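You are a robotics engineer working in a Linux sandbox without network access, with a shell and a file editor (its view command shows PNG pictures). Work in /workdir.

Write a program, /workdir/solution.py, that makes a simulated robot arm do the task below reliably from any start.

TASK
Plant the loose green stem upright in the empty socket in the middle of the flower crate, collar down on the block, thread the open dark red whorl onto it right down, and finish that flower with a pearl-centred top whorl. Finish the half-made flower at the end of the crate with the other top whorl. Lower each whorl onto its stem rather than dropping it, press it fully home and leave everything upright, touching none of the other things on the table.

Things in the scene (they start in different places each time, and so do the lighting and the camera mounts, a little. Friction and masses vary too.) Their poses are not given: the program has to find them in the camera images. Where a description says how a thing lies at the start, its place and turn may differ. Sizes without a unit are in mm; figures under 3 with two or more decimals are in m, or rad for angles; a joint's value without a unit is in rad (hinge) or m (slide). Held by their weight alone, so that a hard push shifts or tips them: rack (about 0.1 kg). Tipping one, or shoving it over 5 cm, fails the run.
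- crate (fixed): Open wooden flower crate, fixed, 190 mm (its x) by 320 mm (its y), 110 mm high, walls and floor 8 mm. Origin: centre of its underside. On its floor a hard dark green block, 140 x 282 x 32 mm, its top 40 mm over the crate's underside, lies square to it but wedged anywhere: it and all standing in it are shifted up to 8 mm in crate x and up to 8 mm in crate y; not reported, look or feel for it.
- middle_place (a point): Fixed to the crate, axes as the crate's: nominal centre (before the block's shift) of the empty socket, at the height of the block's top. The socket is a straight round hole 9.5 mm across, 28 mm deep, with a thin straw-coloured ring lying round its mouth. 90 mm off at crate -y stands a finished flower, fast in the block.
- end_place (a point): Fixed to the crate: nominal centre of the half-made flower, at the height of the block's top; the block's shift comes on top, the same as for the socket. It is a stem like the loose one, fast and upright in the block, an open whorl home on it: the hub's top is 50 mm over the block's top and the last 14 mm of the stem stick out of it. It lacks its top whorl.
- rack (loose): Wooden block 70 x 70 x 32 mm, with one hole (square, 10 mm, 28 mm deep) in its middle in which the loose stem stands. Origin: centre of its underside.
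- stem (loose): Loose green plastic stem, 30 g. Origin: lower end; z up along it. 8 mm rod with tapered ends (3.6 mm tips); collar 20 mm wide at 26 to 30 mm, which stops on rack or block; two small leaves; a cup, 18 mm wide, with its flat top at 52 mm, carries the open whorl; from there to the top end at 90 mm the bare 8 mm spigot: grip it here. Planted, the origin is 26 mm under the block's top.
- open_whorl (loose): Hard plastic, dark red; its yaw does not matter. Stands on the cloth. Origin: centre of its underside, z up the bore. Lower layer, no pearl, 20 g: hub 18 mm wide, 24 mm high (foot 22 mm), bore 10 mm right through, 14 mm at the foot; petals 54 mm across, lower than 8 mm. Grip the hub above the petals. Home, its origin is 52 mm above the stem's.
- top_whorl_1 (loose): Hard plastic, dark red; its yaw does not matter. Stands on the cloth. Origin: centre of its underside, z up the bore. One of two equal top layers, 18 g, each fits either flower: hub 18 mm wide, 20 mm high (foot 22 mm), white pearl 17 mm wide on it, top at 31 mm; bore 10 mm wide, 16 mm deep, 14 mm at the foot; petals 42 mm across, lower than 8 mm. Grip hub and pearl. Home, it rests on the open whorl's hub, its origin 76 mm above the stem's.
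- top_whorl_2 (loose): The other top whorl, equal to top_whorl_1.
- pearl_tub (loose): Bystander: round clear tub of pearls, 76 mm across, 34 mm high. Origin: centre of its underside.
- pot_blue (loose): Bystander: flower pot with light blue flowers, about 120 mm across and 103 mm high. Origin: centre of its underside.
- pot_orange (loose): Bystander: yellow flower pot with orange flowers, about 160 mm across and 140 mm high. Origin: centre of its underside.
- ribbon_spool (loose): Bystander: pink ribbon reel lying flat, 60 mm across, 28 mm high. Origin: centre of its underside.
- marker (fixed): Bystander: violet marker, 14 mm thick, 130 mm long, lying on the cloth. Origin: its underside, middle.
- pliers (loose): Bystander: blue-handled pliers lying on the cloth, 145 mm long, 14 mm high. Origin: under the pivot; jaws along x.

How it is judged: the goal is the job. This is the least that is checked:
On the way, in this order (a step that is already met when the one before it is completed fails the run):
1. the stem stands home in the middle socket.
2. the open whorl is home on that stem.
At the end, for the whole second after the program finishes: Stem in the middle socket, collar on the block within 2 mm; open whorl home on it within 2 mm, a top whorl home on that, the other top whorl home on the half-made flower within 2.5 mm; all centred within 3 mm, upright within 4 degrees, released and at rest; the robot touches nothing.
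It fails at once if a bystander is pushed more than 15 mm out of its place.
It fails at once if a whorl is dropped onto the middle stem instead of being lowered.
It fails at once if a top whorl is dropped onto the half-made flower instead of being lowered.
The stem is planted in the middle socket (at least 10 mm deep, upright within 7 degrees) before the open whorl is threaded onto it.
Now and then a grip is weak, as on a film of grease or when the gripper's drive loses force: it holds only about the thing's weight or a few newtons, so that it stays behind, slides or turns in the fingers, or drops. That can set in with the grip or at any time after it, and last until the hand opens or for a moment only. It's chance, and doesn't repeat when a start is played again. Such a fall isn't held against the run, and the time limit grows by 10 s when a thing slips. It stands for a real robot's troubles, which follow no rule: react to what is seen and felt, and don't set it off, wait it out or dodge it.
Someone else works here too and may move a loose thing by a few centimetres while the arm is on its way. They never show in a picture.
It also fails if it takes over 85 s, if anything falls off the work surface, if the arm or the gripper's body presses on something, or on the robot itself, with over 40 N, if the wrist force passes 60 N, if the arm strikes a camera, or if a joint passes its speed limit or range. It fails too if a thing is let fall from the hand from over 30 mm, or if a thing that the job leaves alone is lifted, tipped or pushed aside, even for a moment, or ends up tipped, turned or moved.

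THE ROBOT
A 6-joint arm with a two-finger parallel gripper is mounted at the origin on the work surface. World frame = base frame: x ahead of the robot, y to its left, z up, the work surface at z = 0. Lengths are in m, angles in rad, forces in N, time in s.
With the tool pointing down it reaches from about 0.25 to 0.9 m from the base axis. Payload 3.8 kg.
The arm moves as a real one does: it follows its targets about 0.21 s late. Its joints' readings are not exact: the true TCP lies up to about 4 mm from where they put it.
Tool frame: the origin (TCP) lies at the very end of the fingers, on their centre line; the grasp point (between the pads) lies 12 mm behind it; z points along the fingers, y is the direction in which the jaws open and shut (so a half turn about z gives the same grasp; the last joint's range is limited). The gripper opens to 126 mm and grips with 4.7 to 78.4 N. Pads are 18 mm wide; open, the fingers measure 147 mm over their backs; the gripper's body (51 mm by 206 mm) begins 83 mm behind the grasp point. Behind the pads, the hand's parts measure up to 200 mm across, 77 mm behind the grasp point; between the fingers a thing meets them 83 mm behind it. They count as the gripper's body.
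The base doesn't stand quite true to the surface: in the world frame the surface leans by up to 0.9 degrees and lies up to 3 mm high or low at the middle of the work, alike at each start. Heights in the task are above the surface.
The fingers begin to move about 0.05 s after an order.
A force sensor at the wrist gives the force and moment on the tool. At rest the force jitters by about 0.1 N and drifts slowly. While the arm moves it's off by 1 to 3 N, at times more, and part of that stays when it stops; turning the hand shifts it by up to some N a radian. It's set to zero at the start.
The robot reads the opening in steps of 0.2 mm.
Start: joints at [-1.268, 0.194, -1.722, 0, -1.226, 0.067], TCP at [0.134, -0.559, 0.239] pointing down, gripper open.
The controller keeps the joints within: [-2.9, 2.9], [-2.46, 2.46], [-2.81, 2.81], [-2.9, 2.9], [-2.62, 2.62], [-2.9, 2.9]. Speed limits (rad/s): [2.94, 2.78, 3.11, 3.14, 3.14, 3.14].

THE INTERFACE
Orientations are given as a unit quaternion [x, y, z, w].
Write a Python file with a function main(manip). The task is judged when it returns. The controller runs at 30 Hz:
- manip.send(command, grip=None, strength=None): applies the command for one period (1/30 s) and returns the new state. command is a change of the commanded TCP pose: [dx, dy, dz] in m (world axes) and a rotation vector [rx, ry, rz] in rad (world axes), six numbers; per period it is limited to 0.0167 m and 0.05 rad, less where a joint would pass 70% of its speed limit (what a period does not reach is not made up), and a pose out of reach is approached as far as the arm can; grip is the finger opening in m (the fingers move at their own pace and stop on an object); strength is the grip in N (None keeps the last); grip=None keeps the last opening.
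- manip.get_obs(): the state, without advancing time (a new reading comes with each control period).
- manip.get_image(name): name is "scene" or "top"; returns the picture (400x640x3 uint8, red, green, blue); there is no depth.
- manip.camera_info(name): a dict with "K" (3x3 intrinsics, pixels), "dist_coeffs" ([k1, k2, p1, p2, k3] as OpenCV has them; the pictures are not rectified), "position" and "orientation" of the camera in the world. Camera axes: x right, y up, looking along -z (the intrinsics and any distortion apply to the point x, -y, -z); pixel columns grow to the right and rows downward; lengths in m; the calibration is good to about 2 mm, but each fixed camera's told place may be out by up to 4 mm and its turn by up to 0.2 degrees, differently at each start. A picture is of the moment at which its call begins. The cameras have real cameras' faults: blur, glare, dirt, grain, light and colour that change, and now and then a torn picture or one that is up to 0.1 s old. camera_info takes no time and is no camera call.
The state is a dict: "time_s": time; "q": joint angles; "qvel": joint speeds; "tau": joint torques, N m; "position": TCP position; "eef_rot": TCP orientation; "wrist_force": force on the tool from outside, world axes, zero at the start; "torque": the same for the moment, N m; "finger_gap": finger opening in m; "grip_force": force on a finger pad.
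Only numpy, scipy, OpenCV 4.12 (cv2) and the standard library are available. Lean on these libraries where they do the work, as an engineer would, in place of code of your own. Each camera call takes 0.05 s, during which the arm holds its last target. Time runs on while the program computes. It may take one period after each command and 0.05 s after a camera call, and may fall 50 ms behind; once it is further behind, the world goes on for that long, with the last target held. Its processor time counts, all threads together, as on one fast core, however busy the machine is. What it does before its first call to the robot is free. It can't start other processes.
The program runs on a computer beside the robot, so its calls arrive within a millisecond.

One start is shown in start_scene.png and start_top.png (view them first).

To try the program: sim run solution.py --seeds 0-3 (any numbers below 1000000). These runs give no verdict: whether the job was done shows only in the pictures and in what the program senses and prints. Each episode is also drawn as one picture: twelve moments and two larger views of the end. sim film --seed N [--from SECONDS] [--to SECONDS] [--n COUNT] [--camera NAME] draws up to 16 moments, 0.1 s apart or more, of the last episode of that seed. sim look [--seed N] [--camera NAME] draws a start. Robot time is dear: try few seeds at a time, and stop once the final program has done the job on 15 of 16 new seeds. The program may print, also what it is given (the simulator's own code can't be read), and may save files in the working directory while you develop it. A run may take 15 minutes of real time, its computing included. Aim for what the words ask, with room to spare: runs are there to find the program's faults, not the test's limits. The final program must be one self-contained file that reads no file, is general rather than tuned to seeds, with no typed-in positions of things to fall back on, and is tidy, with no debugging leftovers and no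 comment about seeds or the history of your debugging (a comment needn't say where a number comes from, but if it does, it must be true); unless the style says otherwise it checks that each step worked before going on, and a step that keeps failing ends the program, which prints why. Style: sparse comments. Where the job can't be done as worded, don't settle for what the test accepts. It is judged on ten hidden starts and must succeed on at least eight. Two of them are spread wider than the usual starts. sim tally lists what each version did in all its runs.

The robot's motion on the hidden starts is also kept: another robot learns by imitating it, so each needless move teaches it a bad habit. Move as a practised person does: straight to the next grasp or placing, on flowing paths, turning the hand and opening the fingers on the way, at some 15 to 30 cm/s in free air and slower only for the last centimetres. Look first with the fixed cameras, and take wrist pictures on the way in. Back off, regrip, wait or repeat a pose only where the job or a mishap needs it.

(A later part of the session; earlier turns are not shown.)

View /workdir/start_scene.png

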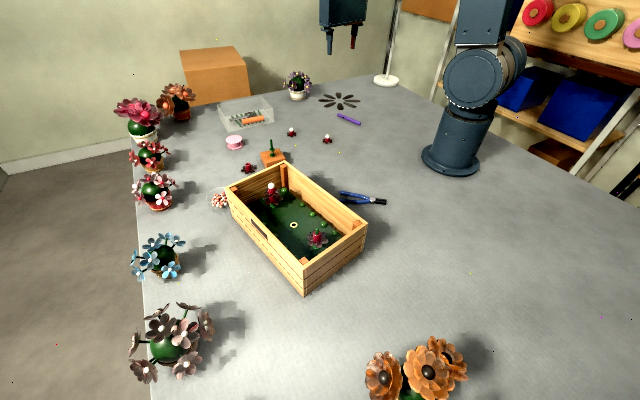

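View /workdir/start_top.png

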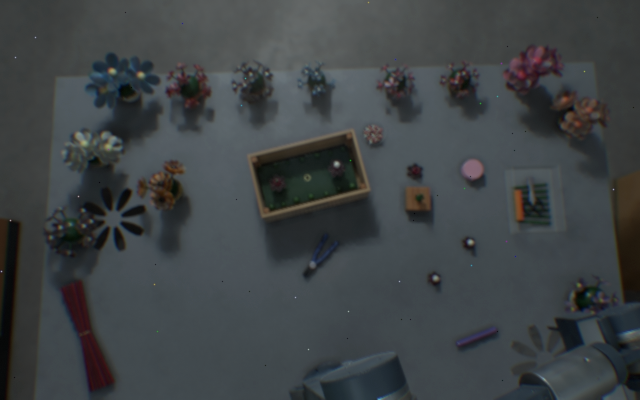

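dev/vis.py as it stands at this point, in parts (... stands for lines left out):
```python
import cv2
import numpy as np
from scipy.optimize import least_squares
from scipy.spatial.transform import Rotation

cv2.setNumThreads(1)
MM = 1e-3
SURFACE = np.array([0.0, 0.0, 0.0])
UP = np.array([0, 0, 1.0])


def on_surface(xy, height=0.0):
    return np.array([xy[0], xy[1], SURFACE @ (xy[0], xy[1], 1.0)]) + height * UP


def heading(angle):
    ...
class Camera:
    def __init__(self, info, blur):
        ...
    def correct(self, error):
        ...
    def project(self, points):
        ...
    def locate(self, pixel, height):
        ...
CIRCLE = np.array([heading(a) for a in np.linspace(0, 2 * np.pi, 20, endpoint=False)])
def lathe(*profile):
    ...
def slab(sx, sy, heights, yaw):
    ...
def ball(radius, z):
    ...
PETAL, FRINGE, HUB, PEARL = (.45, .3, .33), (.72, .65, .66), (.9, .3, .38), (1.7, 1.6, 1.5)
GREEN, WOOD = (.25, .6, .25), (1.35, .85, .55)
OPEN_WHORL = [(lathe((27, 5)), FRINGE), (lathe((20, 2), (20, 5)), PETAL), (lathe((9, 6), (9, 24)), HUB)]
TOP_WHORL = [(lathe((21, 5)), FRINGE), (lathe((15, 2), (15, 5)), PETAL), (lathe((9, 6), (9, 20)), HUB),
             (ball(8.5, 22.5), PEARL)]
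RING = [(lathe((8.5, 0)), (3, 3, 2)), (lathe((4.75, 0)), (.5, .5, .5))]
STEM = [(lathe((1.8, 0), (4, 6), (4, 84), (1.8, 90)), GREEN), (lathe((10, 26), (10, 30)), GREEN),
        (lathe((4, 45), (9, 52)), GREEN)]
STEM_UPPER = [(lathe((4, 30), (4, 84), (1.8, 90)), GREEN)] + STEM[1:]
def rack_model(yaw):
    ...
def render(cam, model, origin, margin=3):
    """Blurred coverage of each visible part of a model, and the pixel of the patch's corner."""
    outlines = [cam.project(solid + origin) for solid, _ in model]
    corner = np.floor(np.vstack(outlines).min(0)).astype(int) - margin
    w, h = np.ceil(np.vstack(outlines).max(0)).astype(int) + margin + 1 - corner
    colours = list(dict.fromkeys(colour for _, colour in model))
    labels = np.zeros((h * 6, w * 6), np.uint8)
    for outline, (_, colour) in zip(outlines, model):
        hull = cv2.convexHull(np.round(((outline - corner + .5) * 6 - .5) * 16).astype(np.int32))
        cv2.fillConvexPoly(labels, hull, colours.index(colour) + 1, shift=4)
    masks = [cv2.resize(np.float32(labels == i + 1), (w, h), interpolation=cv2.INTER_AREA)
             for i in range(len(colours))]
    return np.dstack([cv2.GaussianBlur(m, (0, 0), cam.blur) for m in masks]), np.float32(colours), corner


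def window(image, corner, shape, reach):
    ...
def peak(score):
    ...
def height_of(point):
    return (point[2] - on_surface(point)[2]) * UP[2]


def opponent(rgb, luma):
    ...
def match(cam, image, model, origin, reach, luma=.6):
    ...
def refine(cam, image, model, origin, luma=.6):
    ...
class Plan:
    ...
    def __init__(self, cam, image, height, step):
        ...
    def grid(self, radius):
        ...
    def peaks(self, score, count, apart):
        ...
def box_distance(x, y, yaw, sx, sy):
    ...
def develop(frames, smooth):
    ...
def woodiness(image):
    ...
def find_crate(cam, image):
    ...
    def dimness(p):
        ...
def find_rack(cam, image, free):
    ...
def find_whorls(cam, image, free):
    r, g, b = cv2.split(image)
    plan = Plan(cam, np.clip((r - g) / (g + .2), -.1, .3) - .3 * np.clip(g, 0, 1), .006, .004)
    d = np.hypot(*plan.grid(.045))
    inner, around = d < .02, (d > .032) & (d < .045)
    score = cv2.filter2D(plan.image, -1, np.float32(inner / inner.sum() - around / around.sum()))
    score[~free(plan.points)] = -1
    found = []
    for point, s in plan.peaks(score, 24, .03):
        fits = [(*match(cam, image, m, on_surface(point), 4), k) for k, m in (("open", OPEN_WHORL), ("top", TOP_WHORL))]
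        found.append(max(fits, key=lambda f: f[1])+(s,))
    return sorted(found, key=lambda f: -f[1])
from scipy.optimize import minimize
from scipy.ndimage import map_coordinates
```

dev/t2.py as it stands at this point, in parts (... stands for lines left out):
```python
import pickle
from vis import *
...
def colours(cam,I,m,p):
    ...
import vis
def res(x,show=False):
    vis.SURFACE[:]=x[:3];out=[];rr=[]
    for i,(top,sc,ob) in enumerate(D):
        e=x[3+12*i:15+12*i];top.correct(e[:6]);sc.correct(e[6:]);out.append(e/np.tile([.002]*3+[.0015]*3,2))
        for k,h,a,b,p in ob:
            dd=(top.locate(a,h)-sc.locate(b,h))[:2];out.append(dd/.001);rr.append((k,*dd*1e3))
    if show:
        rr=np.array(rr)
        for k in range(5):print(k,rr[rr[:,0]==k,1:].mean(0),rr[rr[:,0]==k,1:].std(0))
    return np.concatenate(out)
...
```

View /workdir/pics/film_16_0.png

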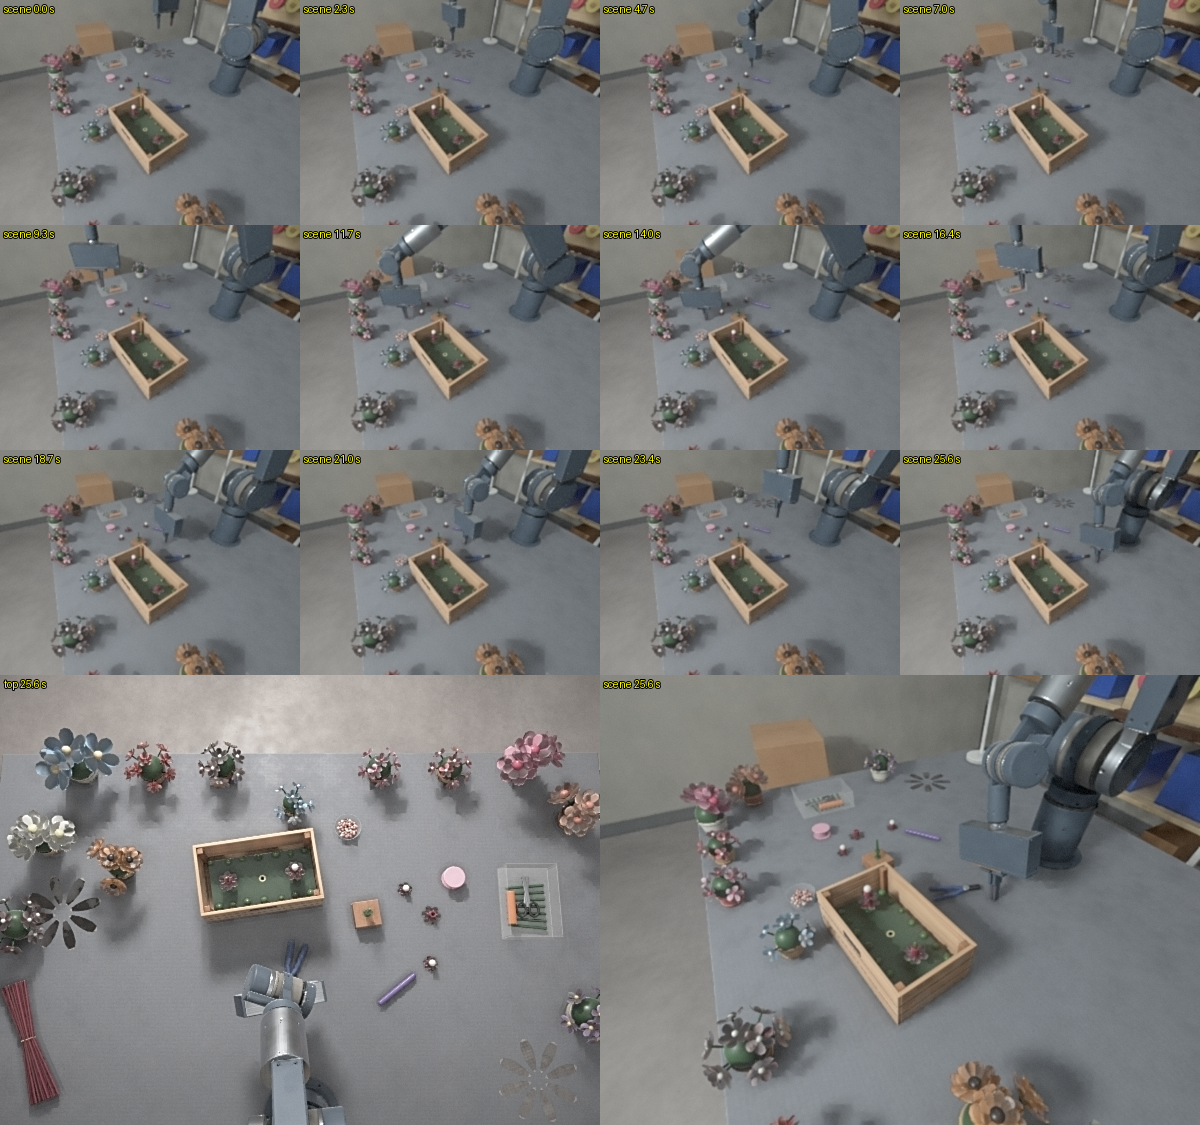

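```bash
cd /workdir; sed -i 's/vis.SURFACE\[:\]=x\[:3\];/vis.SURFACE[:]=x[:3];vis.UP[:2]=-x[:2];/' dev/t2.py
python3 - <<'E'
s=open('dev/vis.py').read()
s=s.replace("outlines = [cam.project(solid + origin) for solid, _ in model]","outlines = [cam.project(solid @ LEAN.T + origin) for solid, _ in model]")
s=s.replace("UP = np.array([0, 0, 1.0])","UP = np.array([-SURFACE[0], -SURFACE[1], 1.0])\nLEAN = Rotation.align_vectors([UP], [[0, 0, 1]])[0].as_matrix()")
s=s.replace("SURFACE = np.array([0.0, 0.0, 0.0])","SURFACE = np.array([-.013, -.002, .007])")
s=s.replace("return (point[2] - on_surface(point)[2]) * UP[2]","return point[2] - on_surface(point)[2]")
s=s.replace("return np.array([xy[0], xy[1], SURFACE @ (xy[0], xy[1], 1.0)]) + height * UP","return np.array([xy[0], xy[1], SURFACE @ (xy[0], xy[1], 1.0) + height])")
open('dev/vis.py','w').write(s)
E
python3 dev/t2.py | tail -14
```

```text
10 -1 [  2.39 -90.17] 0.91 | 10 -1 [  2.54 -90.16] 0.42 | 10 1 [-0.55 89.51] 0.89 | 10 1 [ 1.   91.39] 0.8 | 
11 -1 [  2.96 -89.57] 0.91 | 11 -1 [  2.25 -91.19] 0.5 | 11 1 [ 0.67 89.7 ] 0.89 | 11 1 [ 3.24 90.35] 0.76 | 
12 -1 [  1.17 -90.8 ] 0.9 | 12 -1 [  0.42 -89.84] 0.6 | 12 1 [-0.37 89.69] 0.92 | 12 1 [ 1.22 91.63] 0.79 | 
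13 -1 [  0.99 -90.32] 0.91 | 13 -1 [  1.29 -90.89] 0.64 | 13 1 [-0.2  89.36] 0.89 | 13 1 [ 2.47 90.7 ] 0.81 | 
('top', 'open') [[0.64, 0.6, 0.61], [0.57, 0.4, 0.39], [0.86, 0.38, 0.45]]
('sc', 'open') [[0.58, 0.54, 0.52], [0.33, 0.16, 0.16], [0.69, 0.06, 0.15]]
('top', 'top') [[0.61, 0.56, 0.57], [0.7, 0.41, 0.35], [-0.32, -0.31, 0.33], [2.08, 2.08, 1.79]]
('sc', 'top') [[0.43, 0.4, 0.39], [0.3, 0.08, 0.08], [0.61, -0.07, -0.02], [1.39, 1.5, 1.5]]
[-15.26  -0.29   7.15]
0 [0.71 0.29] [0.6  0.66]
1 [-1.75 -0.9 ] [0.68 1.19]
2 [0.5  0.18] [0.47 0.61]
3 [0.65 0.49] [0.52 0.63]
4 [-1.56 -0.43] [0.66 0.43]
```

```bash
cd /workdir; python3 - <<'E'
s=open('dev/vis.py').read()
s=s.replace("from scipy.optimize import minimize\nfrom scipy.ndimage import map_coordinates\n","")
s=s.replace("from scipy.optimize import least_squares\n","from scipy.ndimage import map_coordinates\nfrom scipy.optimize import least_squares, minimize\n")
s=s.replace("[-.013, -.002, .007]","[-.0153, -.0013, .007]")
open('dev/vis.py','w').write(s)
E
cat > dev/ctl.py <<'E'

TICK = 1 / 30
SPEED = .21
OPENING, STRENGTH = .040, 20.


class Failure(Exception):
    pass


class Arm:
    """Follows a sum of overlapping smooth strokes in (x, y, z, heading of the jaws)."""
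    def __init__(self, manip):
        self.manip, self.obs = manip, manip.get_obs()
        self.rotation = Rotation.from_quat(self.obs["eef_rot"])
        ex = self.rotation.apply((1, 0, 0))
        self.sent = np.r_[self.obs["position"], np.arctan2(ex[1], ex[0]) + np.pi / 2]
        self.base, self.strokes, self.clock = self.sent.copy(), [], self.time
        self.grip = None

    time = property(lambda self: self.obs["time_s"])
    position = property(lambda self: np.array(self.obs["position"]))
    force = property(lambda self: np.array(self.obs["wrist_force"]))
    gap = property(lambda self: self.obs["finger_gap"])
    end = property(lambda self: self.base + sum(s[0] for s in self.strokes))
    remaining = property(lambda self: max([0] + [s[1] + s[2] - self.clock for s in self.strokes]))

    def stroke(self, delta, duration, delay=0.):
        self.strokes.append((np.r_[delta, 0.][:4], self.clock + delay, duration))

    def tick(self):
        self.clock += np.clip(self.manip.get_obs()["time_s"] + TICK - self.clock, TICK, 1.4 * TICK)
        step = self.base + travelled(self.strokes, self.clock) - self.sent
        step /= max(1, np.linalg.norm(step[:3]) / .016, abs(step[3]) / .045)
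        self.sent += step
        rotation = Rotation.from_matrix(LEAN) * Rotation.from_euler("xz", (np.pi, self.sent[3] - np.pi / 2))
        self.obs = self.manip.send(np.r_[step[:3], (rotation * self.rotation.inv()).as_rotvec()], self.grip, STRENGTH)
        self.rotation = rotation
        if not self.remaining:
            self.base, self.strokes = self.end, []

    def nudge(self, delta):
        self.base[:3] += delta
        self.tick()

    def wait(self, seconds):
        for _ in range(round(seconds / TICK)):
            self.tick()

    def finish(self):
        while self.remaining:
            self.tick()

    def travel(self, goal, yaw, floor):
        """Queue an arch to the goal: rise, cross and descend, overlapped as far as the floor allows."""
        start = self.end
        level = np.r_[goal[:2] - start[:2], 0, yaw - start[3]]
        share = np.linspace(0, 1, 120)
        line = start + share[:, None] * level
        length = np.linalg.norm(level[:2])
        limit = np.where(np.minimum(share, 1 - share) * length > .002, floor(line), -1)
        top = max(limit.max() + .005, start[2], goal[2])
        t_up, t_down = (.25 + (top - z) / SPEED for z in (start[2], goal[2]))
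        t_level = max(.3 + length / SPEED, abs(level[3]) / .7)
        t = share * t_level
        limit = np.interp(ease(share), share, limit)
        rise, fall = top - start[2], top - goal[2]
        lead = next(d for d in np.arange(0, 5, .03) if (start[2] + rise * ease((t + d) / t_up) >= np.where(
            share <= share[limit.argmax()], limit, -1)).all())
        height = start[2] + rise * ease((t + lead) / t_up)
        drop = next(d for d in np.arange(max(t_level - t_down, t_up - lead - .3, 0), 9, .03)
                    if (height - fall * ease((t - d) / t_down) >= np.minimum(limit, height)).all())
        self.stroke((0, 0, rise), t_up)
        self.stroke(level, t_level, lead)
        self.stroke((0, 0, -fall), t_down, lead + drop)


def ease(s):
    return .5 - .5 * np.cos(np.pi * np.clip(s, 0, 1))


def travelled(strokes, t):
    return sum(delta * ease((t - start) / duration) for delta, start, duration in strokes)


def main(manip):
    arm = Arm(manip)
    top, sc = Camera(manip.camera_info("top"), 1.3), Camera(manip.camera_info("scene"), .6)
    fr = [(manip.get_image("top"), manip.get_image("scene")) for _ in range(3)]
    T, S = develop([f[0] for f in fr], True), develop([f[1] for f in fr], False)
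    c, yaw = find_crate(top, T)
    free = lambda p: (box_distance(p[..., 0] - c[0], p[..., 1] - c[1], yaw, .19, .32) > .02) & (np.hypot(p[..., 0], p[..., 1]) > .25)
    r, rs, ry = find_rack(top, T, free)
    W = find_whorls(top, T, free)[:3]
    o = [refine(cam, I, RING, match(cam, I, RING, on_surface(c, .04), 9, 2)[0], 2) for cam, I in ((top, T), (sc, S))]
    pairs = [(.04, top.project(o[0]), sc.project(o[1]), .001)]
    parts = []
    for w in W:
        m = OPEN_WHORL if w[2] == 'open' else TOP_WHORL
        a = refine(top, T, m, w[0]); p, q = match(sc, S, m, a, 5)
        parts.append((w[2], top.project(a)))
        if q > .77:
            pairs.append((0, top.project(a), sc.project(refine(sc, S, m, p)), .0015))
    rpx = top.project(r)
    def res(e):
        top.correct(e[:6]); sc.correct(e[6:])
        return np.concatenate([e / np.tile([.002] * 3 + [.0015] * 3, 2)] + [(top.locate(a, h) - sc.locate(b, h))[:2] / s for h, a, b, s in pairs])
    res(least_squares(res, np.zeros(12), x_scale=1e-3, loss="soft_l1").x)
    socket = (top.locate(pairs[0][1], .04) + sc.locate(pairs[0][2], .04)) / 2
    r = top.locate(rpx, 0)
    parts = sorted([(k, top.locate(p, 0)) for k, p in parts], key=lambda k: k[0])
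    end = on_surface(socket + .09 * heading(yaw + np.pi / 2), .04)
    fin = on_surface(socket - .09 * heading(yaw + np.pi / 2), .04)
    manip.note(top=top.position, sc=(sc.position, sc.R), socket=socket, end=end, rack=r, parts=parts)
    posts = [(fin, .03, .121), (end, .03, .104), (r, .012, .096)]

    def floor(hang):
        def f(line):
            x, y = line[:, 0], line[:, 1]
            z = np.full(len(line), .04)
            z[abs(box_distance(x - c[0], y - c[1], yaw, .182, .312)) < .05] = .11
            for p, rad, h in posts:
                z = np.where(np.hypot(x - p[0], y - p[1]) < rad + .04, np.maximum(z, h), z)
            return z + hang + .015
        return f
    jobs = [("stem", r + UP * .006, .060, socket - UP * .026, .026), ("open", parts[0][1], .011, socket + UP * .026, .038),
            ("top", parts[1][1], .011, socket + UP * .05, .014), ("top", parts[2][1], .011, end + UP * .05, .014)]
    j = -.45
    for kind, src, hold, home, depth in jobs:
        arm.grip = OPENING
        pj = j if kind == "stem" or box_distance(*(src - c)[:2], yaw, .19, .32) > .12 else yaw
        arm.travel(src + UP * (hold + .03), pj, floor(0)); arm.finish(); arm.wait(.3)
        manip.note(ev='above', kind=kind); manip.get_image("scene"); manip.get_image("top")
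        arm.stroke(src + UP * hold - arm.position, .6); arm.finish(); arm.wait(.25)
        arm.grip = 0.; arm.wait(.8)
        manip.note(ev='gripped', kind=kind, src=src); manip.get_image("scene")
        print(kind, 'gripped', (arm.position - src) * 1e3, arm.gap, arm.obs['grip_force'])
        if kind == "stem":
            posts.pop()
        arm.travel(home + UP * (hold + depth + .008), j, floor(hold)); arm.finish(); arm.wait(.4)
        manip.note(ev='hover', kind=kind, home=home, hold=hold); manip.get_image("scene"); manip.get_image("scene"); manip.get_image("scene")
        arm.wait(.1)
        f0 = arm.force
        for k in range(9):
            while True:
                f = arm.force - f0
                left = arm.position[2] - home[2] - hold
                if f[2] > 5 or left < -.004:
                    break
                v = .006 if left < .004 else .012
                arm.nudge(np.r_[f[:2] * 1e-5, -v * TICK * (1 - f[2] / 6)])
            print(kind, 'stop', k, (arm.position - home - UP * hold) * 1e3, f, arm.gap)
            if left < depth - .004:
                break
            off = heading(k * np.pi / 3) * .004
            arm.stroke((0, 0, .004), .2); arm.finish()
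            arm.stroke(np.r_[(home + off - arm.position)[:2], 0], .3); arm.finish(); arm.wait(.2)
        arm.wait(.4)
        manip.note(ev='home', kind=kind); manip.get_image("scene")
        print(kind, 'home', (arm.position - home - UP * hold) * 1e3, arm.force - f0, arm.time)
        arm.grip = OPENING; arm.wait(.4)
        if kind == "stem":
            posts.append((socket, .03, .121))
    arm.stroke((0, 0, .07), .6); arm.finish(); arm.wait(.3); manip.get_image("scene")
E
cat > dev/wrap.py <<'E'

_main = main
class _Log:
    def __init__(s, m): s.m=m; s.obs=[]; s.img=[]; s.notes=[]; s.info={n:m.camera_info(n) for n in('top','scene')}
    def send(s, c, grip=None, strength=None):
        o=s.m.send(c,grip,strength); s.obs.append((np.array(c),grip,o)); return o
    def get_obs(s): return s.m.get_obs()
    def camera_info(s,n): return s.m.camera_info(n)
    def get_image(s,n):
        o=s.m.get_obs(); i=s.m.get_image(n); s.img.append((n,o,i)); return i
    def note(s,**k): s.notes.append((s.m.get_obs()['time_s'],len(s.img),k))
def main(manip):
    import pickle,time
    np.set_printoptions(precision=1,suppress=True,linewidth=200)
    L=_Log(manip)
    try: _main(L)
    finally:
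        name='data/r_%d.pkl'%time.time_ns(); pickle.dump(dict(obs=L.obs,img=L.img,notes=L.notes,info=L.info),open(name,'wb')); print(name)
E
cat > dev/run.sh <<'E'
#!/bin/bash
# usage: run.sh seeds files...
cd /workdir; s=$1; shift; cat "$@" dev/wrap.py > dev/logged.py; sim run dev/logged.py --seeds $s > dev/last.log
python3 - <<'P'
import re,os
t=open('dev/last.log').read()
for b in re.split(r'(?m)^(?=seed \d+:)',t):
    m=re.search(r'data/r_\d+.pkl',b)
    if m: os.rename(m[0],'data/run%s.pkl'%re.match(r'seed (\d+)',b)[1])
print(re.sub(r' *data/r_\d+.pkl\n','',t))
P
E
chmod +x dev/run.sh; dev/run.sh 0-2 dev/vis.py dev/ctl.py
```

```text
seed 0: ran (53.03 s, 0.21 s of it while the program computed)
  peaks (forces smoothed over 0.04 s; joint_speed as a share of its limit): {'wrist_N': 13.19, 'joint_speed': 0.42}
  printed:
    stem gripped [ 1.1  1.2 57.9] 0.00726 19.992180727422237
    stem stop 0 [ 0.7 -0.9 -2.6] [-0.4  0.5  7.5] 0.00726
    stem home [ 0.9 -0.9 -2.7] [-2.2  0.3 13.5] 12.2083
    open gripped [-1.5 -0.1  9.1] 0.01683 19.999339742353186
    open stop 0 [ 0.8 -0.2 -3. ] [-0.7 -0.1  5.3] 0.01683
    open home [ 1.1 -0.4 -3.2] [-2.4  0.9 10.8] 26.2917
    top gripped [-1.8 -0.2  8.8] 0.016995 20.00030805530514
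    top stop 0 [ 0.5 -0.4 -2.9] [-0.5 -0.6  5. ] 0.016995
    top home [ 0.9 -0.3 -3.2] [-1.1 -0.8  9.4] 37.675
    top gripped [-0.1 -0.2  9. ] 0.016995 19.998445279203025
    top stop 0 [ 0.7 -0.3 -3. ] [-0.5 -0.5  6.3] 0.016995
    top home [ 0.8 -0.3 -3.2] [-2.2 -1.1 11.4] 50.325
seed 1: ran (49.63 s, 0.22 s of it while the program computed)
  peaks (forces smoothed over 0.04 s; joint_speed as a share of its limit): {'wrist_N': 18.22, 'joint_speed': 0.45}
  printed:
    stem gripped [ 0.7  0.8 57.8] 0.00726 19.89983533341544
    stem stop 0 [ 1.4 -0.2 -2.9] [ 0.7 -1.1  8.4] 0.00726
    stem home [ 1.7 -0.1 -3. ] [-1.  -1.6 18.1] 11.75
    open gripped [-0.4 -1.2  8.8] 0.017325 19.97566318297686
    open stop 0 [ 0.8 -0.2 -3. ] [-0.4 -0.1  6.3] 0.017325
    open home [ 1.  -0.1 -3.3] [-1.9  0.3 14.2] 24.3
    top gripped [-1.3  0.   8.3] 0.016995 20.22212952454538
    top stop 0 [ 0.8 -0.5 -3.2] [-0.4  0.4  5.6] 0.016995
    top home [ 1.2 -0.4 -3.5] [-0.5  0.1 10.2] 35.0167
    top gripped [ 0.8 -0.7  9.5] 0.016995 19.74012588880214
    top stop 0 [ 1.1 -0.6 -2.2] [ 1.7 -0.5  6.4] 0.016995
    top home [ 1.3 -0.6 -2.5] [ 0.  -0.4 14.2] 46.9333
seed 2: stopped at 15.25 s: the force at the wrist passed 60 N (15.25 s, 0.25 s of it while the program computed)
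  peaks (forces smoothed over 0.04 s; joint_speed as a share of its limit): {'wrist_N': 61.94, 'joint_speed': 0.46}; upsets: ['open_whorl was moved 19 mm at 2.1 s']
  printed:
    stem gripped [ 0.7  1.2 57.6] 0.00726 19.954063145403335
    stem stop 0 [ 0.7 -1.3 -2.8] [-1.7  0.   8.8] 0.00726
    stem home [ 0.9 -1.2 -2.9] [-3.5  0.  17.7] 11.5833
seed 0 drawn, picture: /workdir/pics/film_19_0.png
seed 1 drawn, picture: /workdir/pics/film_19_1.png
seed 2 drawn, picture: /workdir/pics/film_19_2.png
3 run
```

View /workdir/pics/film_19_0.png

```bash
cd /workdir; cat > dev/v.py <<'E'
import pickle,sys
from vis import *
np.set_printoptions(precision=1,suppress=True,linewidth=200)
rows=[]
for s in (0,1):
    d=pickle.load(open(f'data/run{s}.pkl','rb')); sc=Camera(d['info']['scene'],.6)
    for ev in('above','hover'):
        row=[]
        for t,i,k in d['notes']:
            if k.get('ev')==ev:
                n,o,im=d['img'][i]; u,v=sc.project(o['position']-(0,0,.01))
                row.append(cv2.resize(cv2.getRectSubPix(im,(80,70),(round(u)+.5,round(v)+.5)),None,fx=6,fy=6,interpolation=cv2.INTER_CUBIC))
        rows.append(np.hstack(row))
cv2.imwrite('dev/z.png',np.vstack(rows)[...,::-1])
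d=pickle.load(open(f'data/run0.pkl','rb'))
p=np.array([.13409801,-.55834737,.23743147])
for i,(c,g,o) in enumerate(d['obs'][:420]):
    p=p+c[:3]
    if i%3==0: print('%.2f'%o['time_s'],p*1e3,(o['position']-p)*1e3,o['wrist_force'],'%.1f %.1f'%(o['finger_gap']*1e3,o['grip_force']))
E
python3 dev/v.py
```

View /workdir/dev/z.png

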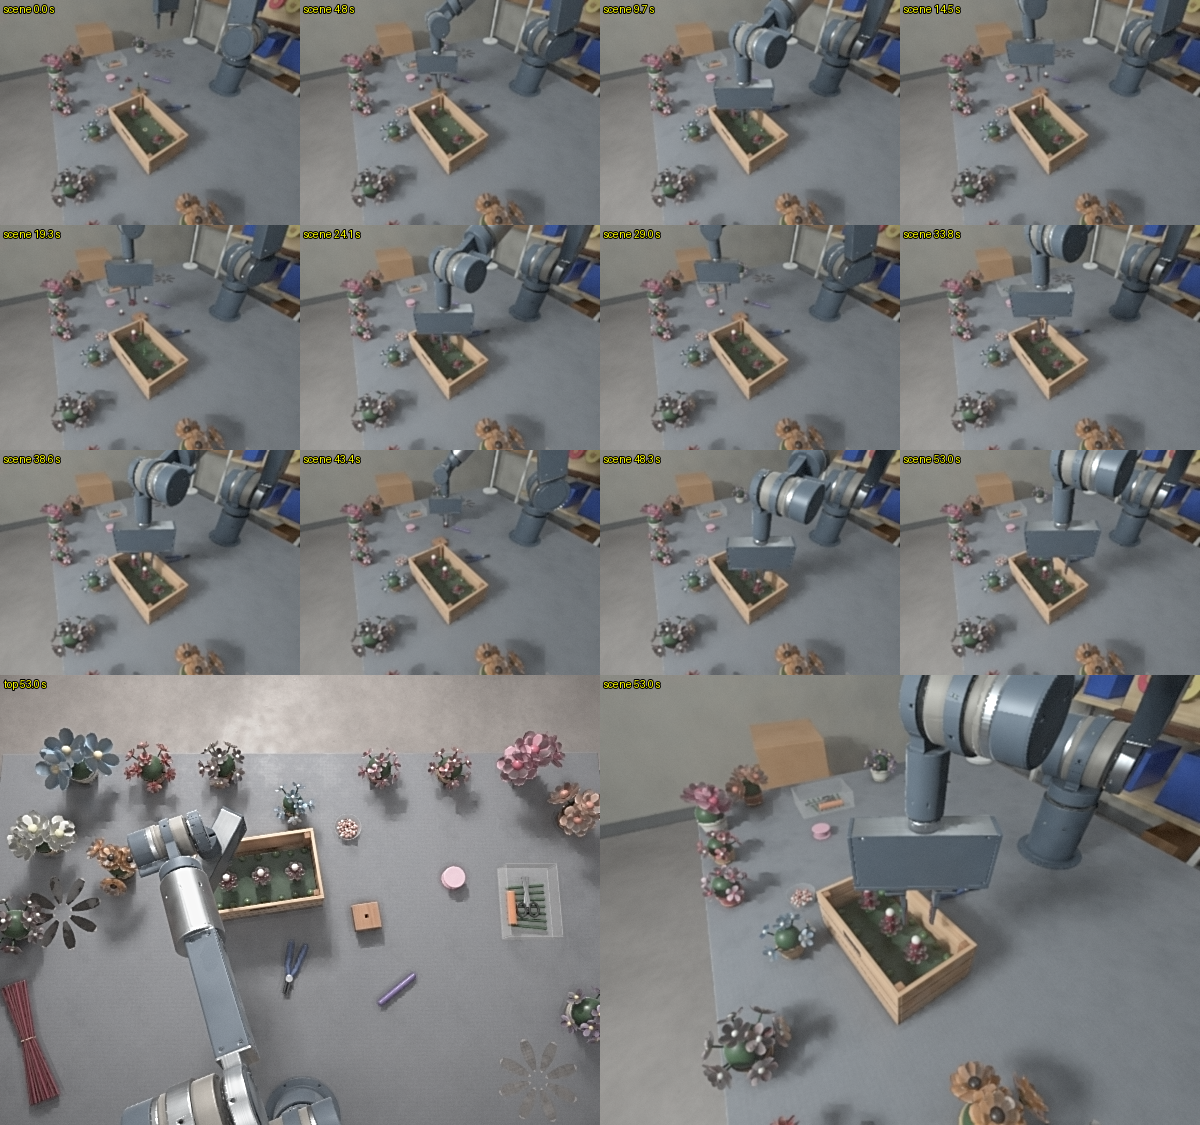

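```text
0.54 [ 134.3 -558.1  237.4] [-0.2 -0.2 -0. ] [-0.  0. -0.] 126.2 0.0
0.64 [ 138.1 -554.5  237.4] [-4.  -3.8 -0. ] [-0.7  0.2  0.3] 115.5 0.0
0.74 [ 146.3 -546.6  237.4] [-11.6 -11.8   0.3] [-1.1 -0.4 -0.1] 94.5 0.0
0.84 [ 158.7 -534.7  237.4] [-19.6 -20.   -0.2] [-0.7 -1.1 -0.1] 72.1 0.0
0.94 [ 175.1 -519.   237.4] [-27.7 -26.7  -0.5] [-1.1 -1.6 -0.9] 49.7 0.0
1.04 [ 195.  -499.8  237.4] [-35.5 -33.8  -0.2] [-0.5  0.2  0.6] 41.2 0.0
1.14 [ 218.1 -477.7  237.4] [-42.5 -40.8  -0. ] [-0.3  0.3 -0. ] 40.1 0.0
1.24 [ 243.8 -453.1  237.4] [-48.5 -46.7   0.1] [-1.6  0.6 -0.3] 40.1 0.0
1.34 [ 271.4 -426.5  237.4] [-53.5 -51.7   0.2] [-1.1  0.4 -2. ] 39.9 0.0
1.44 [ 300.5 -398.6  237.4] [-57.2 -55.5   0.4] [-0.  -1.8 -0.4] 39.9 0.0
1.54 [ 330.2 -370.1  237.4] [-59.7 -58.2   0.5] [-0.8  1.2 -0.3] 39.9 0.0
1.64 [ 360.  -341.5  237.4] [-60.7 -59.7   0.7] [0.8 0.1 2.4] 39.9 0.0
1.74 [ 389.1 -313.5  237.4] [-60.3 -60.    0.8] [0.6 0.6 0.2] 39.9 0.0
1.84 [ 412.  -291.5  237.4] [-54.1 -53.9   0.9] [ 0.9 -0.3 -0.5] 39.9 0.0
1.94 [ 431.  -273.3  237.4] [-47.2 -44.3   0.9] [ 2.2  0.7 -0.7] 39.9 0.0
2.04 [ 448.8 -256.2  236.9] [-42.1 -39.    2. ] [ 1.7  0.7 -0.5] 39.9 0.0
2.14 [ 465.2 -240.4  230.1] [-38.1 -36.1   9. ] [-0.5  1.2  0.3] 39.9 0.0
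2.24 [ 480.  -226.2  216. ] [-35.6 -32.9  21.4] [ 1.  -0.8  0.9] 39.9 0.0
2.34 [ 493.2 -213.6  196.2] [-32.7 -29.8  34.2] [1.  1.  0.4] 39.9 0.0
2.44 [ 504.4 -202.8  173.1] [-28.7 -26.5  44.2] [ 0.   1.4 -1.2] 39.9 0.0
2.54 [ 513.6 -194.   149.2] [-22.6 -23.5  51.2] [-1.7 -0.1  0.5] 39.9 0.0
2.64 [ 520.6 -187.2  127.2] [-16.1 -20.1  52.9] [ 0.9 -0.1  0.1] 39.9 0.0
2.74 [ 525.5 -182.6  109.7] [-11.9 -15.7  47.3] [ 1.   1.5 -2. ] 39.9 0.0
2.84 [ 528.  -180.1   98.6] [ -8.  -11.   36.7] [ 0.3 -0.2 -0.5] 39.9 0.0
2.94 [ 528.5 -179.7   95.2] [-3.9 -6.5 22.8] [ 1.6  0.9 -0.7] 39.9 0.0
3.04 [ 528.5 -179.7   95.2] [-1.4 -3.7 10.9] [ 0.5  0.3 -0.1] 39.9 0.0
3.14 [ 528.5 -179.7   95.2] [-0.6 -2.4  5.1] [ 0.3 -0.3 -0.7] 39.9 0.0
3.24 [ 528.5 -179.7   95.2] [ 0.1 -1.9  3.4] [ 0.3 -0.3 -0. ] 39.9 0.0
3.44 [ 528.4 -179.4   90.9] [ 0.6 -1.6  6.6] [-0.  -0.2  0.1] 39.9 0.0
3.54 [ 528.2 -178.9   80.2] [ 1.1 -2.1 15.9] [ 0.2 -0.1 -0.1] 39.9 0.0
3.64 [ 528.  -178.3   70.1] [ 1.7 -2.3 20.7] [-0.1 -0.5 -0.6] 39.9 0.0
3.74 [ 527.9 -178.    64. ] [ 0.9 -1.8 17.1] [-0.1 -0.5 -0.3] 39.9 0.0
3.84 [ 527.9 -177.8   61.8] [-0.4 -1.1  9.6] [ 0.4 -0.  -0.3] 39.9 0.0
3.94 [ 527.9 -177.8   61.8] [-0.9 -0.7  3.5] [-0.3  0.5 -1.3] 39.9 0.0
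4.04 [ 527.9 -177.8   61.8] [-0.4 -0.6  1.5] [ 0.1  0.3 -0. ] 39.9 0.0
4.14 [ 527.9 -177.8   61.8] [ 0.2 -0.7  1.3] [ 0.  -0.2 -0.3] 39.9 0.0
4.24 [ 527.9 -177.8   61.8] [ 0.4 -0.8  1.4] [0.2 0.1 0.3] 35.1 0.0
4.34 [ 527.9 -177.8   61.8] [ 0.5 -0.8  1.4] [ 0.3  0.1 -0.2] 15.7 0.0
4.44 [ 527.9 -177.8   61.8] [ 0.5 -0.8  1.4] [ 0.4  0.1 -0.5] 7.3 20.0
4.54 [ 527.9 -177.8   61.8] [ 0.5 -0.8  1.3] [ 0.1  0.1 -0.5] 7.3 20.0
4.64 [ 527.9 -177.8   61.8] [ 0.5 -0.8  1.4] [ 0.4 -0.  -0.5] 7.3 20.0
4.74 [ 527.9 -177.8   61.8] [ 0.5 -0.8  1.4] [ 0.1  0.1 -0.5] 7.3 20.0
4.84 [ 527.9 -177.8   61.8] [ 0.3 -0.8  1.3] [1.  0.3 3.5] 7.3 20.0
4.94 [ 527.9 -177.8   61.8] [ 0.3 -0.8  1.2] [1.2 0.  3.5] 7.3 20.0
5.09 [ 527.9 -177.8   69.7] [ 0.3 -0.8 -6.7] [1.2 0.1 3.3] 7.3 20.0
5.19 [ 527.9 -177.8   86. ] [  0.3  -0.8 -22.9] [ 1.2 -0.   3.2] 7.3 20.0
5.29 [ 528.1 -177.3  106.5] [ -4.2  -0.3 -39.8] [ 0.6 -0.6 -2.5] 7.3 20.0
5.39 [ 529.7 -172.6  129.8] [ -7.8  -4.5 -48.5] [-0.7  0.4 -2.3] 7.3 20.0
5.49 [ 532.9 -163.4  153.4] [ -8.1 -12.8 -50.3] [-0.1 -1.5  0.3] 7.3 20.0
5.59 [ 537.5 -150.   174.4] [ -9.9 -21.9 -48.1] [-1.3  0.1  0.2] 7.3 20.0
5.69 [ 543.4 -132.9  190.3] [-12.3 -30.5 -41.4] [ 0.4 -1.   1.3] 7.3 20.0
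5.79 [ 550.5 -112.6  199.4] [-14.1 -37.7 -30.1] [ 0.5 -2.1  0.8] 7.3 20.0
5.89 [558.4 -89.7 201. ] [-15.6 -44.1 -16. ] [ 0.1 -2.2  1.3] 7.3 20.0
5.99 [566.9 -65.1 201. ] [-16.9 -49.   -6.8] [1.5 0.5 0.7] 7.3 20.0
6.09 [575.7 -39.6 201. ] [-17.9 -52.1  -1.2] [ 0.6  0.2 -0.6] 7.3 20.0
6.19 [584.6 -13.9 201. ] [-18.3 -53.7   2.2] [-0.2 -1.5  0.2] 7.3 20.0
6.29 [593.2  10.9 201. ] [-18.2 -53.4   2.9] [-1.2 -1.6  0.5] 7.3 20.0
6.39 [601.3  34.2 201. ] [-17.6 -51.4   2.8] [ 0.  -0.6 -0.9] 7.3 20.0
6.49 [608.6  55.2 201. ] [-16.4 -47.7   2.8] [-1.1 -0.  -1.8] 7.3 20.0
6.59 [614.8  73.1 199.1] [-14.6 -42.5   4.7] [-0.3 -0.6 -1.3] 7.3 20.0
6.69 [619.7  87.4 188.9] [-12.1 -35.8  14.6] [2.5 0.3 0.4] 7.3 20.0
6.79 [623.2  97.5 171.7] [ -9.6 -27.9  28.3] [ 0.4 -0.3  0.2] 7.3 20.0
6.89 [625.2 103.2 151. ] [ -7.4 -19.2  38.4] [ 0.5 -0.2  2.3] 7.3 20.0
6.99 [625.6 104.4 130.6] [-2.7 -9.7 41.9] [0.5 0.1 0.2] 7.3 20.0
7.09 [625.6 104.4 114.6] [ 2.1 -3.2 39.8] [-0.   1.1  0.6] 7.3 20.0
7.19 [625.6 104.4 106.2] [ 2.5 -1.  29. ] [0.3 0.6 0.2] 7.3 20.0
7.29 [625.6 104.4 105.3] [ 1.2 -0.9 13.9] [-0.5 -0.4 -1.8] 7.3 20.0
7.39 [625.6 104.4 105.3] [-0.1 -1.1  5. ] [-0.1  0.1 -0.3] 7.3 20.0
7.49 [625.6 104.4 105.3] [ 0.4 -1.   2.7] [ 0.4 -0.1 -0.5] 7.3 20.0
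7.59 [625.6 104.4 105.3] [ 1.1 -0.9  2.5] [ 0.7  0.1 -0.6] 7.3 20.0
7.84 [625.6 104.4 105.3] [ 0.7 -1.   2. ] [ 0.8  0.2 -0.5] 7.3 20.0
7.94 [625.6 104.4 104.9] [ 0.6 -1.   2.3] [ 0.7  0.4 -0.5] 7.3 20.0
8.04 [625.6 104.4 103.7] [ 0.6 -1.   3.1] [ 0.5  0.4 -0.6] 7.3 20.0
8.14 [625.6 104.5 102.5] [ 0.3 -0.8  3.2] [ 0.3 -0.  -0.1] 7.3 20.0
8.24 [625.6 104.5 101.4] [ 0.1 -0.5  3.1] [ 0.2 -0.   0. ] 7.3 20.0
8.34 [625.6 104.4 100.3] [ 0.1 -0.4  3.1] [-0.1 -0.3  0.5] 7.3 20.0
8.44 [625.6 104.4  99.2] [ 0.2 -0.4  3.2] [-0.3 -0.2 -0.1] 7.3 20.0
8.54 [625.5 104.4  98.1] [ 0.2 -0.4  3.3] [ 0.4  0.  -0.3] 7.3 20.0
8.64 [625.5 104.4  96.9] [ 0.2 -0.4  3.4] [-0.  -0.6 -0.4] 7.3 20.0
8.74 [625.5 104.4  95.7] [ 0.2 -0.4  3.4] [ 0.4 -0.2 -0.2] 7.3 20.0
8.84 [625.5 104.4  94.5] [ 0.2 -0.4  3.4] [ 0.1  0.  -0.4] 7.3 20.0
8.94 [625.5 104.4  93.4] [ 0.2 -0.4  3.4] [-0.  -0.3 -0.4] 7.3 20.0
9.04 [625.5 104.4  92.2] [ 0.2 -0.3  3.4] [-0.2 -0.4 -0.1] 7.3 20.0
9.14 [625.5 104.3  91.1] [ 0.2 -0.3  3.4] [ 0.2 -0.1 -0.1] 7.3 20.0
9.24 [625.4 104.3  89.9] [ 0.2 -0.3  3.4] [-0.  -0.2 -0.3] 7.3 20.0
9.34 [625.4 104.3  88.8] [ 0.2 -0.3  3.4] [ 0.6  0.  -0.2] 7.3 20.0
9.44 [625.4 104.3  87.7] [ 0.2 -0.3  3.3] [0.  0.1 0.3] 7.3 20.0
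9.54 [625.4 104.3  86.6] [ 0.3 -0.3  3.4] [ 0.8 -0.2 -0.9] 7.3 20.0
9.64 [625.4 104.3  85.4] [ 0.3 -0.2  3.5] [ 1.1 -0.7 -0.2] 7.3 20.0
9.74 [625.4 104.3  84.3] [ 0.2 -0.2  3.4] [ 0.4 -0.4 -0.3] 7.3 20.0
9.84 [625.4 104.2  83.1] [0.2 0.  3.4] [ 1.  -0.2  0.2] 7.3 20.0
9.94 [625.4 104.2  82. ] [0.1 0.2 3.3] [ 0.9 -0.2 -0.1] 7.3 20.0
10.04 [625.4 104.2  80.9] [0.1 0.2 3.3] [ 0.5 -0.1 -0. ] 7.3 20.0
10.14 [625.4 104.2  79.9] [0.1 0.2 3.2] [ 1.1  0.3 -0.2] 7.3 20.0
10.24 [625.4 104.2  78.7] [0.1 0.2 3.3] [ 0.9 -0.   0.2] 7.3 20.0
10.34 [625.4 104.2  77.6] [0.  0.2 3.2] [ 1.1 -0.4 -0.2] 7.3 20.0
10.44 [625.4 104.2  76.5] [0.  0.2 3.3] [0.9 0.3 0. ] 7.3 20.0
10.54 [625.5 104.2  75.4] [-0.   0.2  3.2] [ 1.3 -0.1 -0. ] 7.3 20.0
10.64 [625.5 104.1  74.3] [-0.   0.2  3.2] [ 1.1 -0.7 -0.2] 7.3 20.0
10.74 [625.5 104.1  73.3] [-0.   0.2  3.2] [ 1.2 -0.4  0.2] 7.3 20.0
10.84 [625.5 104.1  72.2] [-0.   0.3  3.2] [ 1.  -0.2 -0.1] 7.3 20.0
10.94 [625.5 104.1  71.5] [-0.   0.3  2.8] [ 1.1 -0.2 -0.3] 7.3 20.0
11.04 [625.5 104.1  70.9] [-0.   0.1  2.4] [ 1.   0.1 -0.3] 7.3 20.0
11.14 [625.5 104.1  70.3] [ 0.  -0.4  2.2] [ 0.2 -0.2 -0.2] 7.3 20.0
11.24 [625.5 104.1  69.7] [ 0.1 -0.6  2.3] [ 0.6  0.1 -0.8] 7.3 20.0
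11.34 [625.5 104.1  69.1] [ 0.1 -0.6  2.3] [ 0.3  0.3 -0.8] 7.3 20.0
11.44 [625.5 104.1  68.5] [ 0.1 -0.6  2.3] [ 0.5 -0.2 -0.9] 7.3 20.0
11.54 [625.5 104.1  67.8] [ 0.2 -0.6  2.3] [ 0.6  0.  -0.7] 7.3 20.0
11.64 [625.5 104.1  67.2] [ 0.2 -0.6  2.3] [ 0.3 -0.   0.2] 7.3 20.0
11.74 [625.5 104.1  66.7] [ 0.1 -0.6  2.2] [ 0.9 -0.2 -0.3] 7.3 20.0
11.84 [625.5 104.1  66.4] [ 0.3 -0.5  2.3] [-0.3  0.5  8.6] 7.3 20.0
11.94 [625.5 104.1  66.4] [ 0.4 -0.5  2.3] [-0.7  0.8 11.3] 7.3 20.0
12.04 [625.5 104.1  66.4] [ 0.4 -0.5  2.2] [-1.1  0.4 12.6] 7.3 20.0
12.14 [625.5 104.1  66.4] [ 0.5 -0.5  2.2] [-1.2  0.5 12.6] 7.3 20.0
12.29 [625.5 104.1  66.4] [ 0.5 -0.5  2.2] [-1.4  0.4 12.8] 7.3 20.0
12.39 [625.5 104.1  66.4] [ 0.3 -0.5  1.5] [ 0.3  0.2 -0.1] 17.8 0.0
12.49 [625.5 104.1  66.4] [-0.2 -0.6  0.8] [0.4 0.2 0.1] 35.8 0.0
12.59 [625.5 104.1  66.4] [-0.2 -0.7  0.6] [ 0.3  0.1 -0.3] 39.4 0.0
12.69 [625.5 104.1  67. ] [-0.3 -0.7  0.1] [ 0.4 -0.1 -0.2] 39.9 0.0
12.79 [625.5 104.1  75. ] [-0.2 -0.6 -7.9] [ 0.6  0.2 -0.2] 39.9 0.0
12.89 [625.5 104.1  90.6] [ -0.2  -0.7 -23.5] [ 0.5 -0.1 -0.1] 39.9 0.0
12.99 [625.5 104.1 109.6] [ -4.2  -1.6 -39.1] [-0.3 -1.1 -1.7] 39.9 0.0
13.09 [625.3 103.1 127.1] [ -4.9  -1.3 -41.8] [ 0.3  0.2 -1.6] 39.9 0.0
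13.19 [624.4  98.8 138.4] [ -0.3   3.8 -31. ] [0.6 0.4 0.6] 39.9 0.0
13.29 [622.7  91.1 141. ] [  3.8  11.2 -14. ] [ 0.8  0.3 -0. ] 39.9 0.0
13.39 [620.4  80.1 141. ] [ 5.8 18.  -2.9] [0.4 0.2 0.3] 39.9 0.0
13.49 [617.3  65.9 141. ] [ 9.2 24.6  2.4] [-0.3  0.9  0.4] 39.9 0.0
13.59 [613.7  48.8 141. ] [10.4 30.2  3. ] [ 1.   0.3 -0.7] 39.9 0.0
13.69 [609.5  29.1 141. ] [ 8.6 35.2  1.4] [ 0.6  1.  -0.1] 39.9 0.0
13.79 [604.8   7.  141. ] [ 7.4 39.5  0.8] [-0.8 -1.4  0.8] 39.9 0.0
13.89 [599.6 -17.1 141. ] [ 8.1 43.9  1. ] [ 0.1 -0.1 -0.6] 39.9 0.0
13.99 [594.1 -42.9 141. ] [ 9.1 47.8  1.3] [-0.8  0.5  1.8] 39.9 0.0
14.09 [588.3 -70.  141. ] [ 9.8 51.2  1.3] [-1.1  0.7  1.2] 39.9 0.0
14.19 [582.3 -98.  141. ] [10.3 53.6  1.3] [-0.1  0.2 -0.4] 39.9 0.0
14.29 [ 576.3 -126.4  141. ] [10.6 55.3  1.4] [0.6 0.8 0.4] 39.9 0.0
14.39 [ 570.2 -154.8  141. ] [10.7 56.1  1.4] [ 0.6 -0.7 -0.1] 39.9 0.0
14.49 [ 564.2 -182.8  141. ] [10.7 56.   1.5] [0.3 0.8 0.3] 39.9 0.0
14.59 [ 558.4 -209.9  141. ] [ 9.7 55.2  1.5] [ 0.8  0.3 -0.5] 39.9 0.0
14.69 [ 552.9 -235.8  141. ] [ 7.3 53.9  1.6] [-0.  -0.3 -0.7] 39.9 0.0
14.79 [ 547.7 -260.1  141. ] [ 6.6 51.3  3. ] [ 0.1 -0.4  0.9] 39.9 0.0
```

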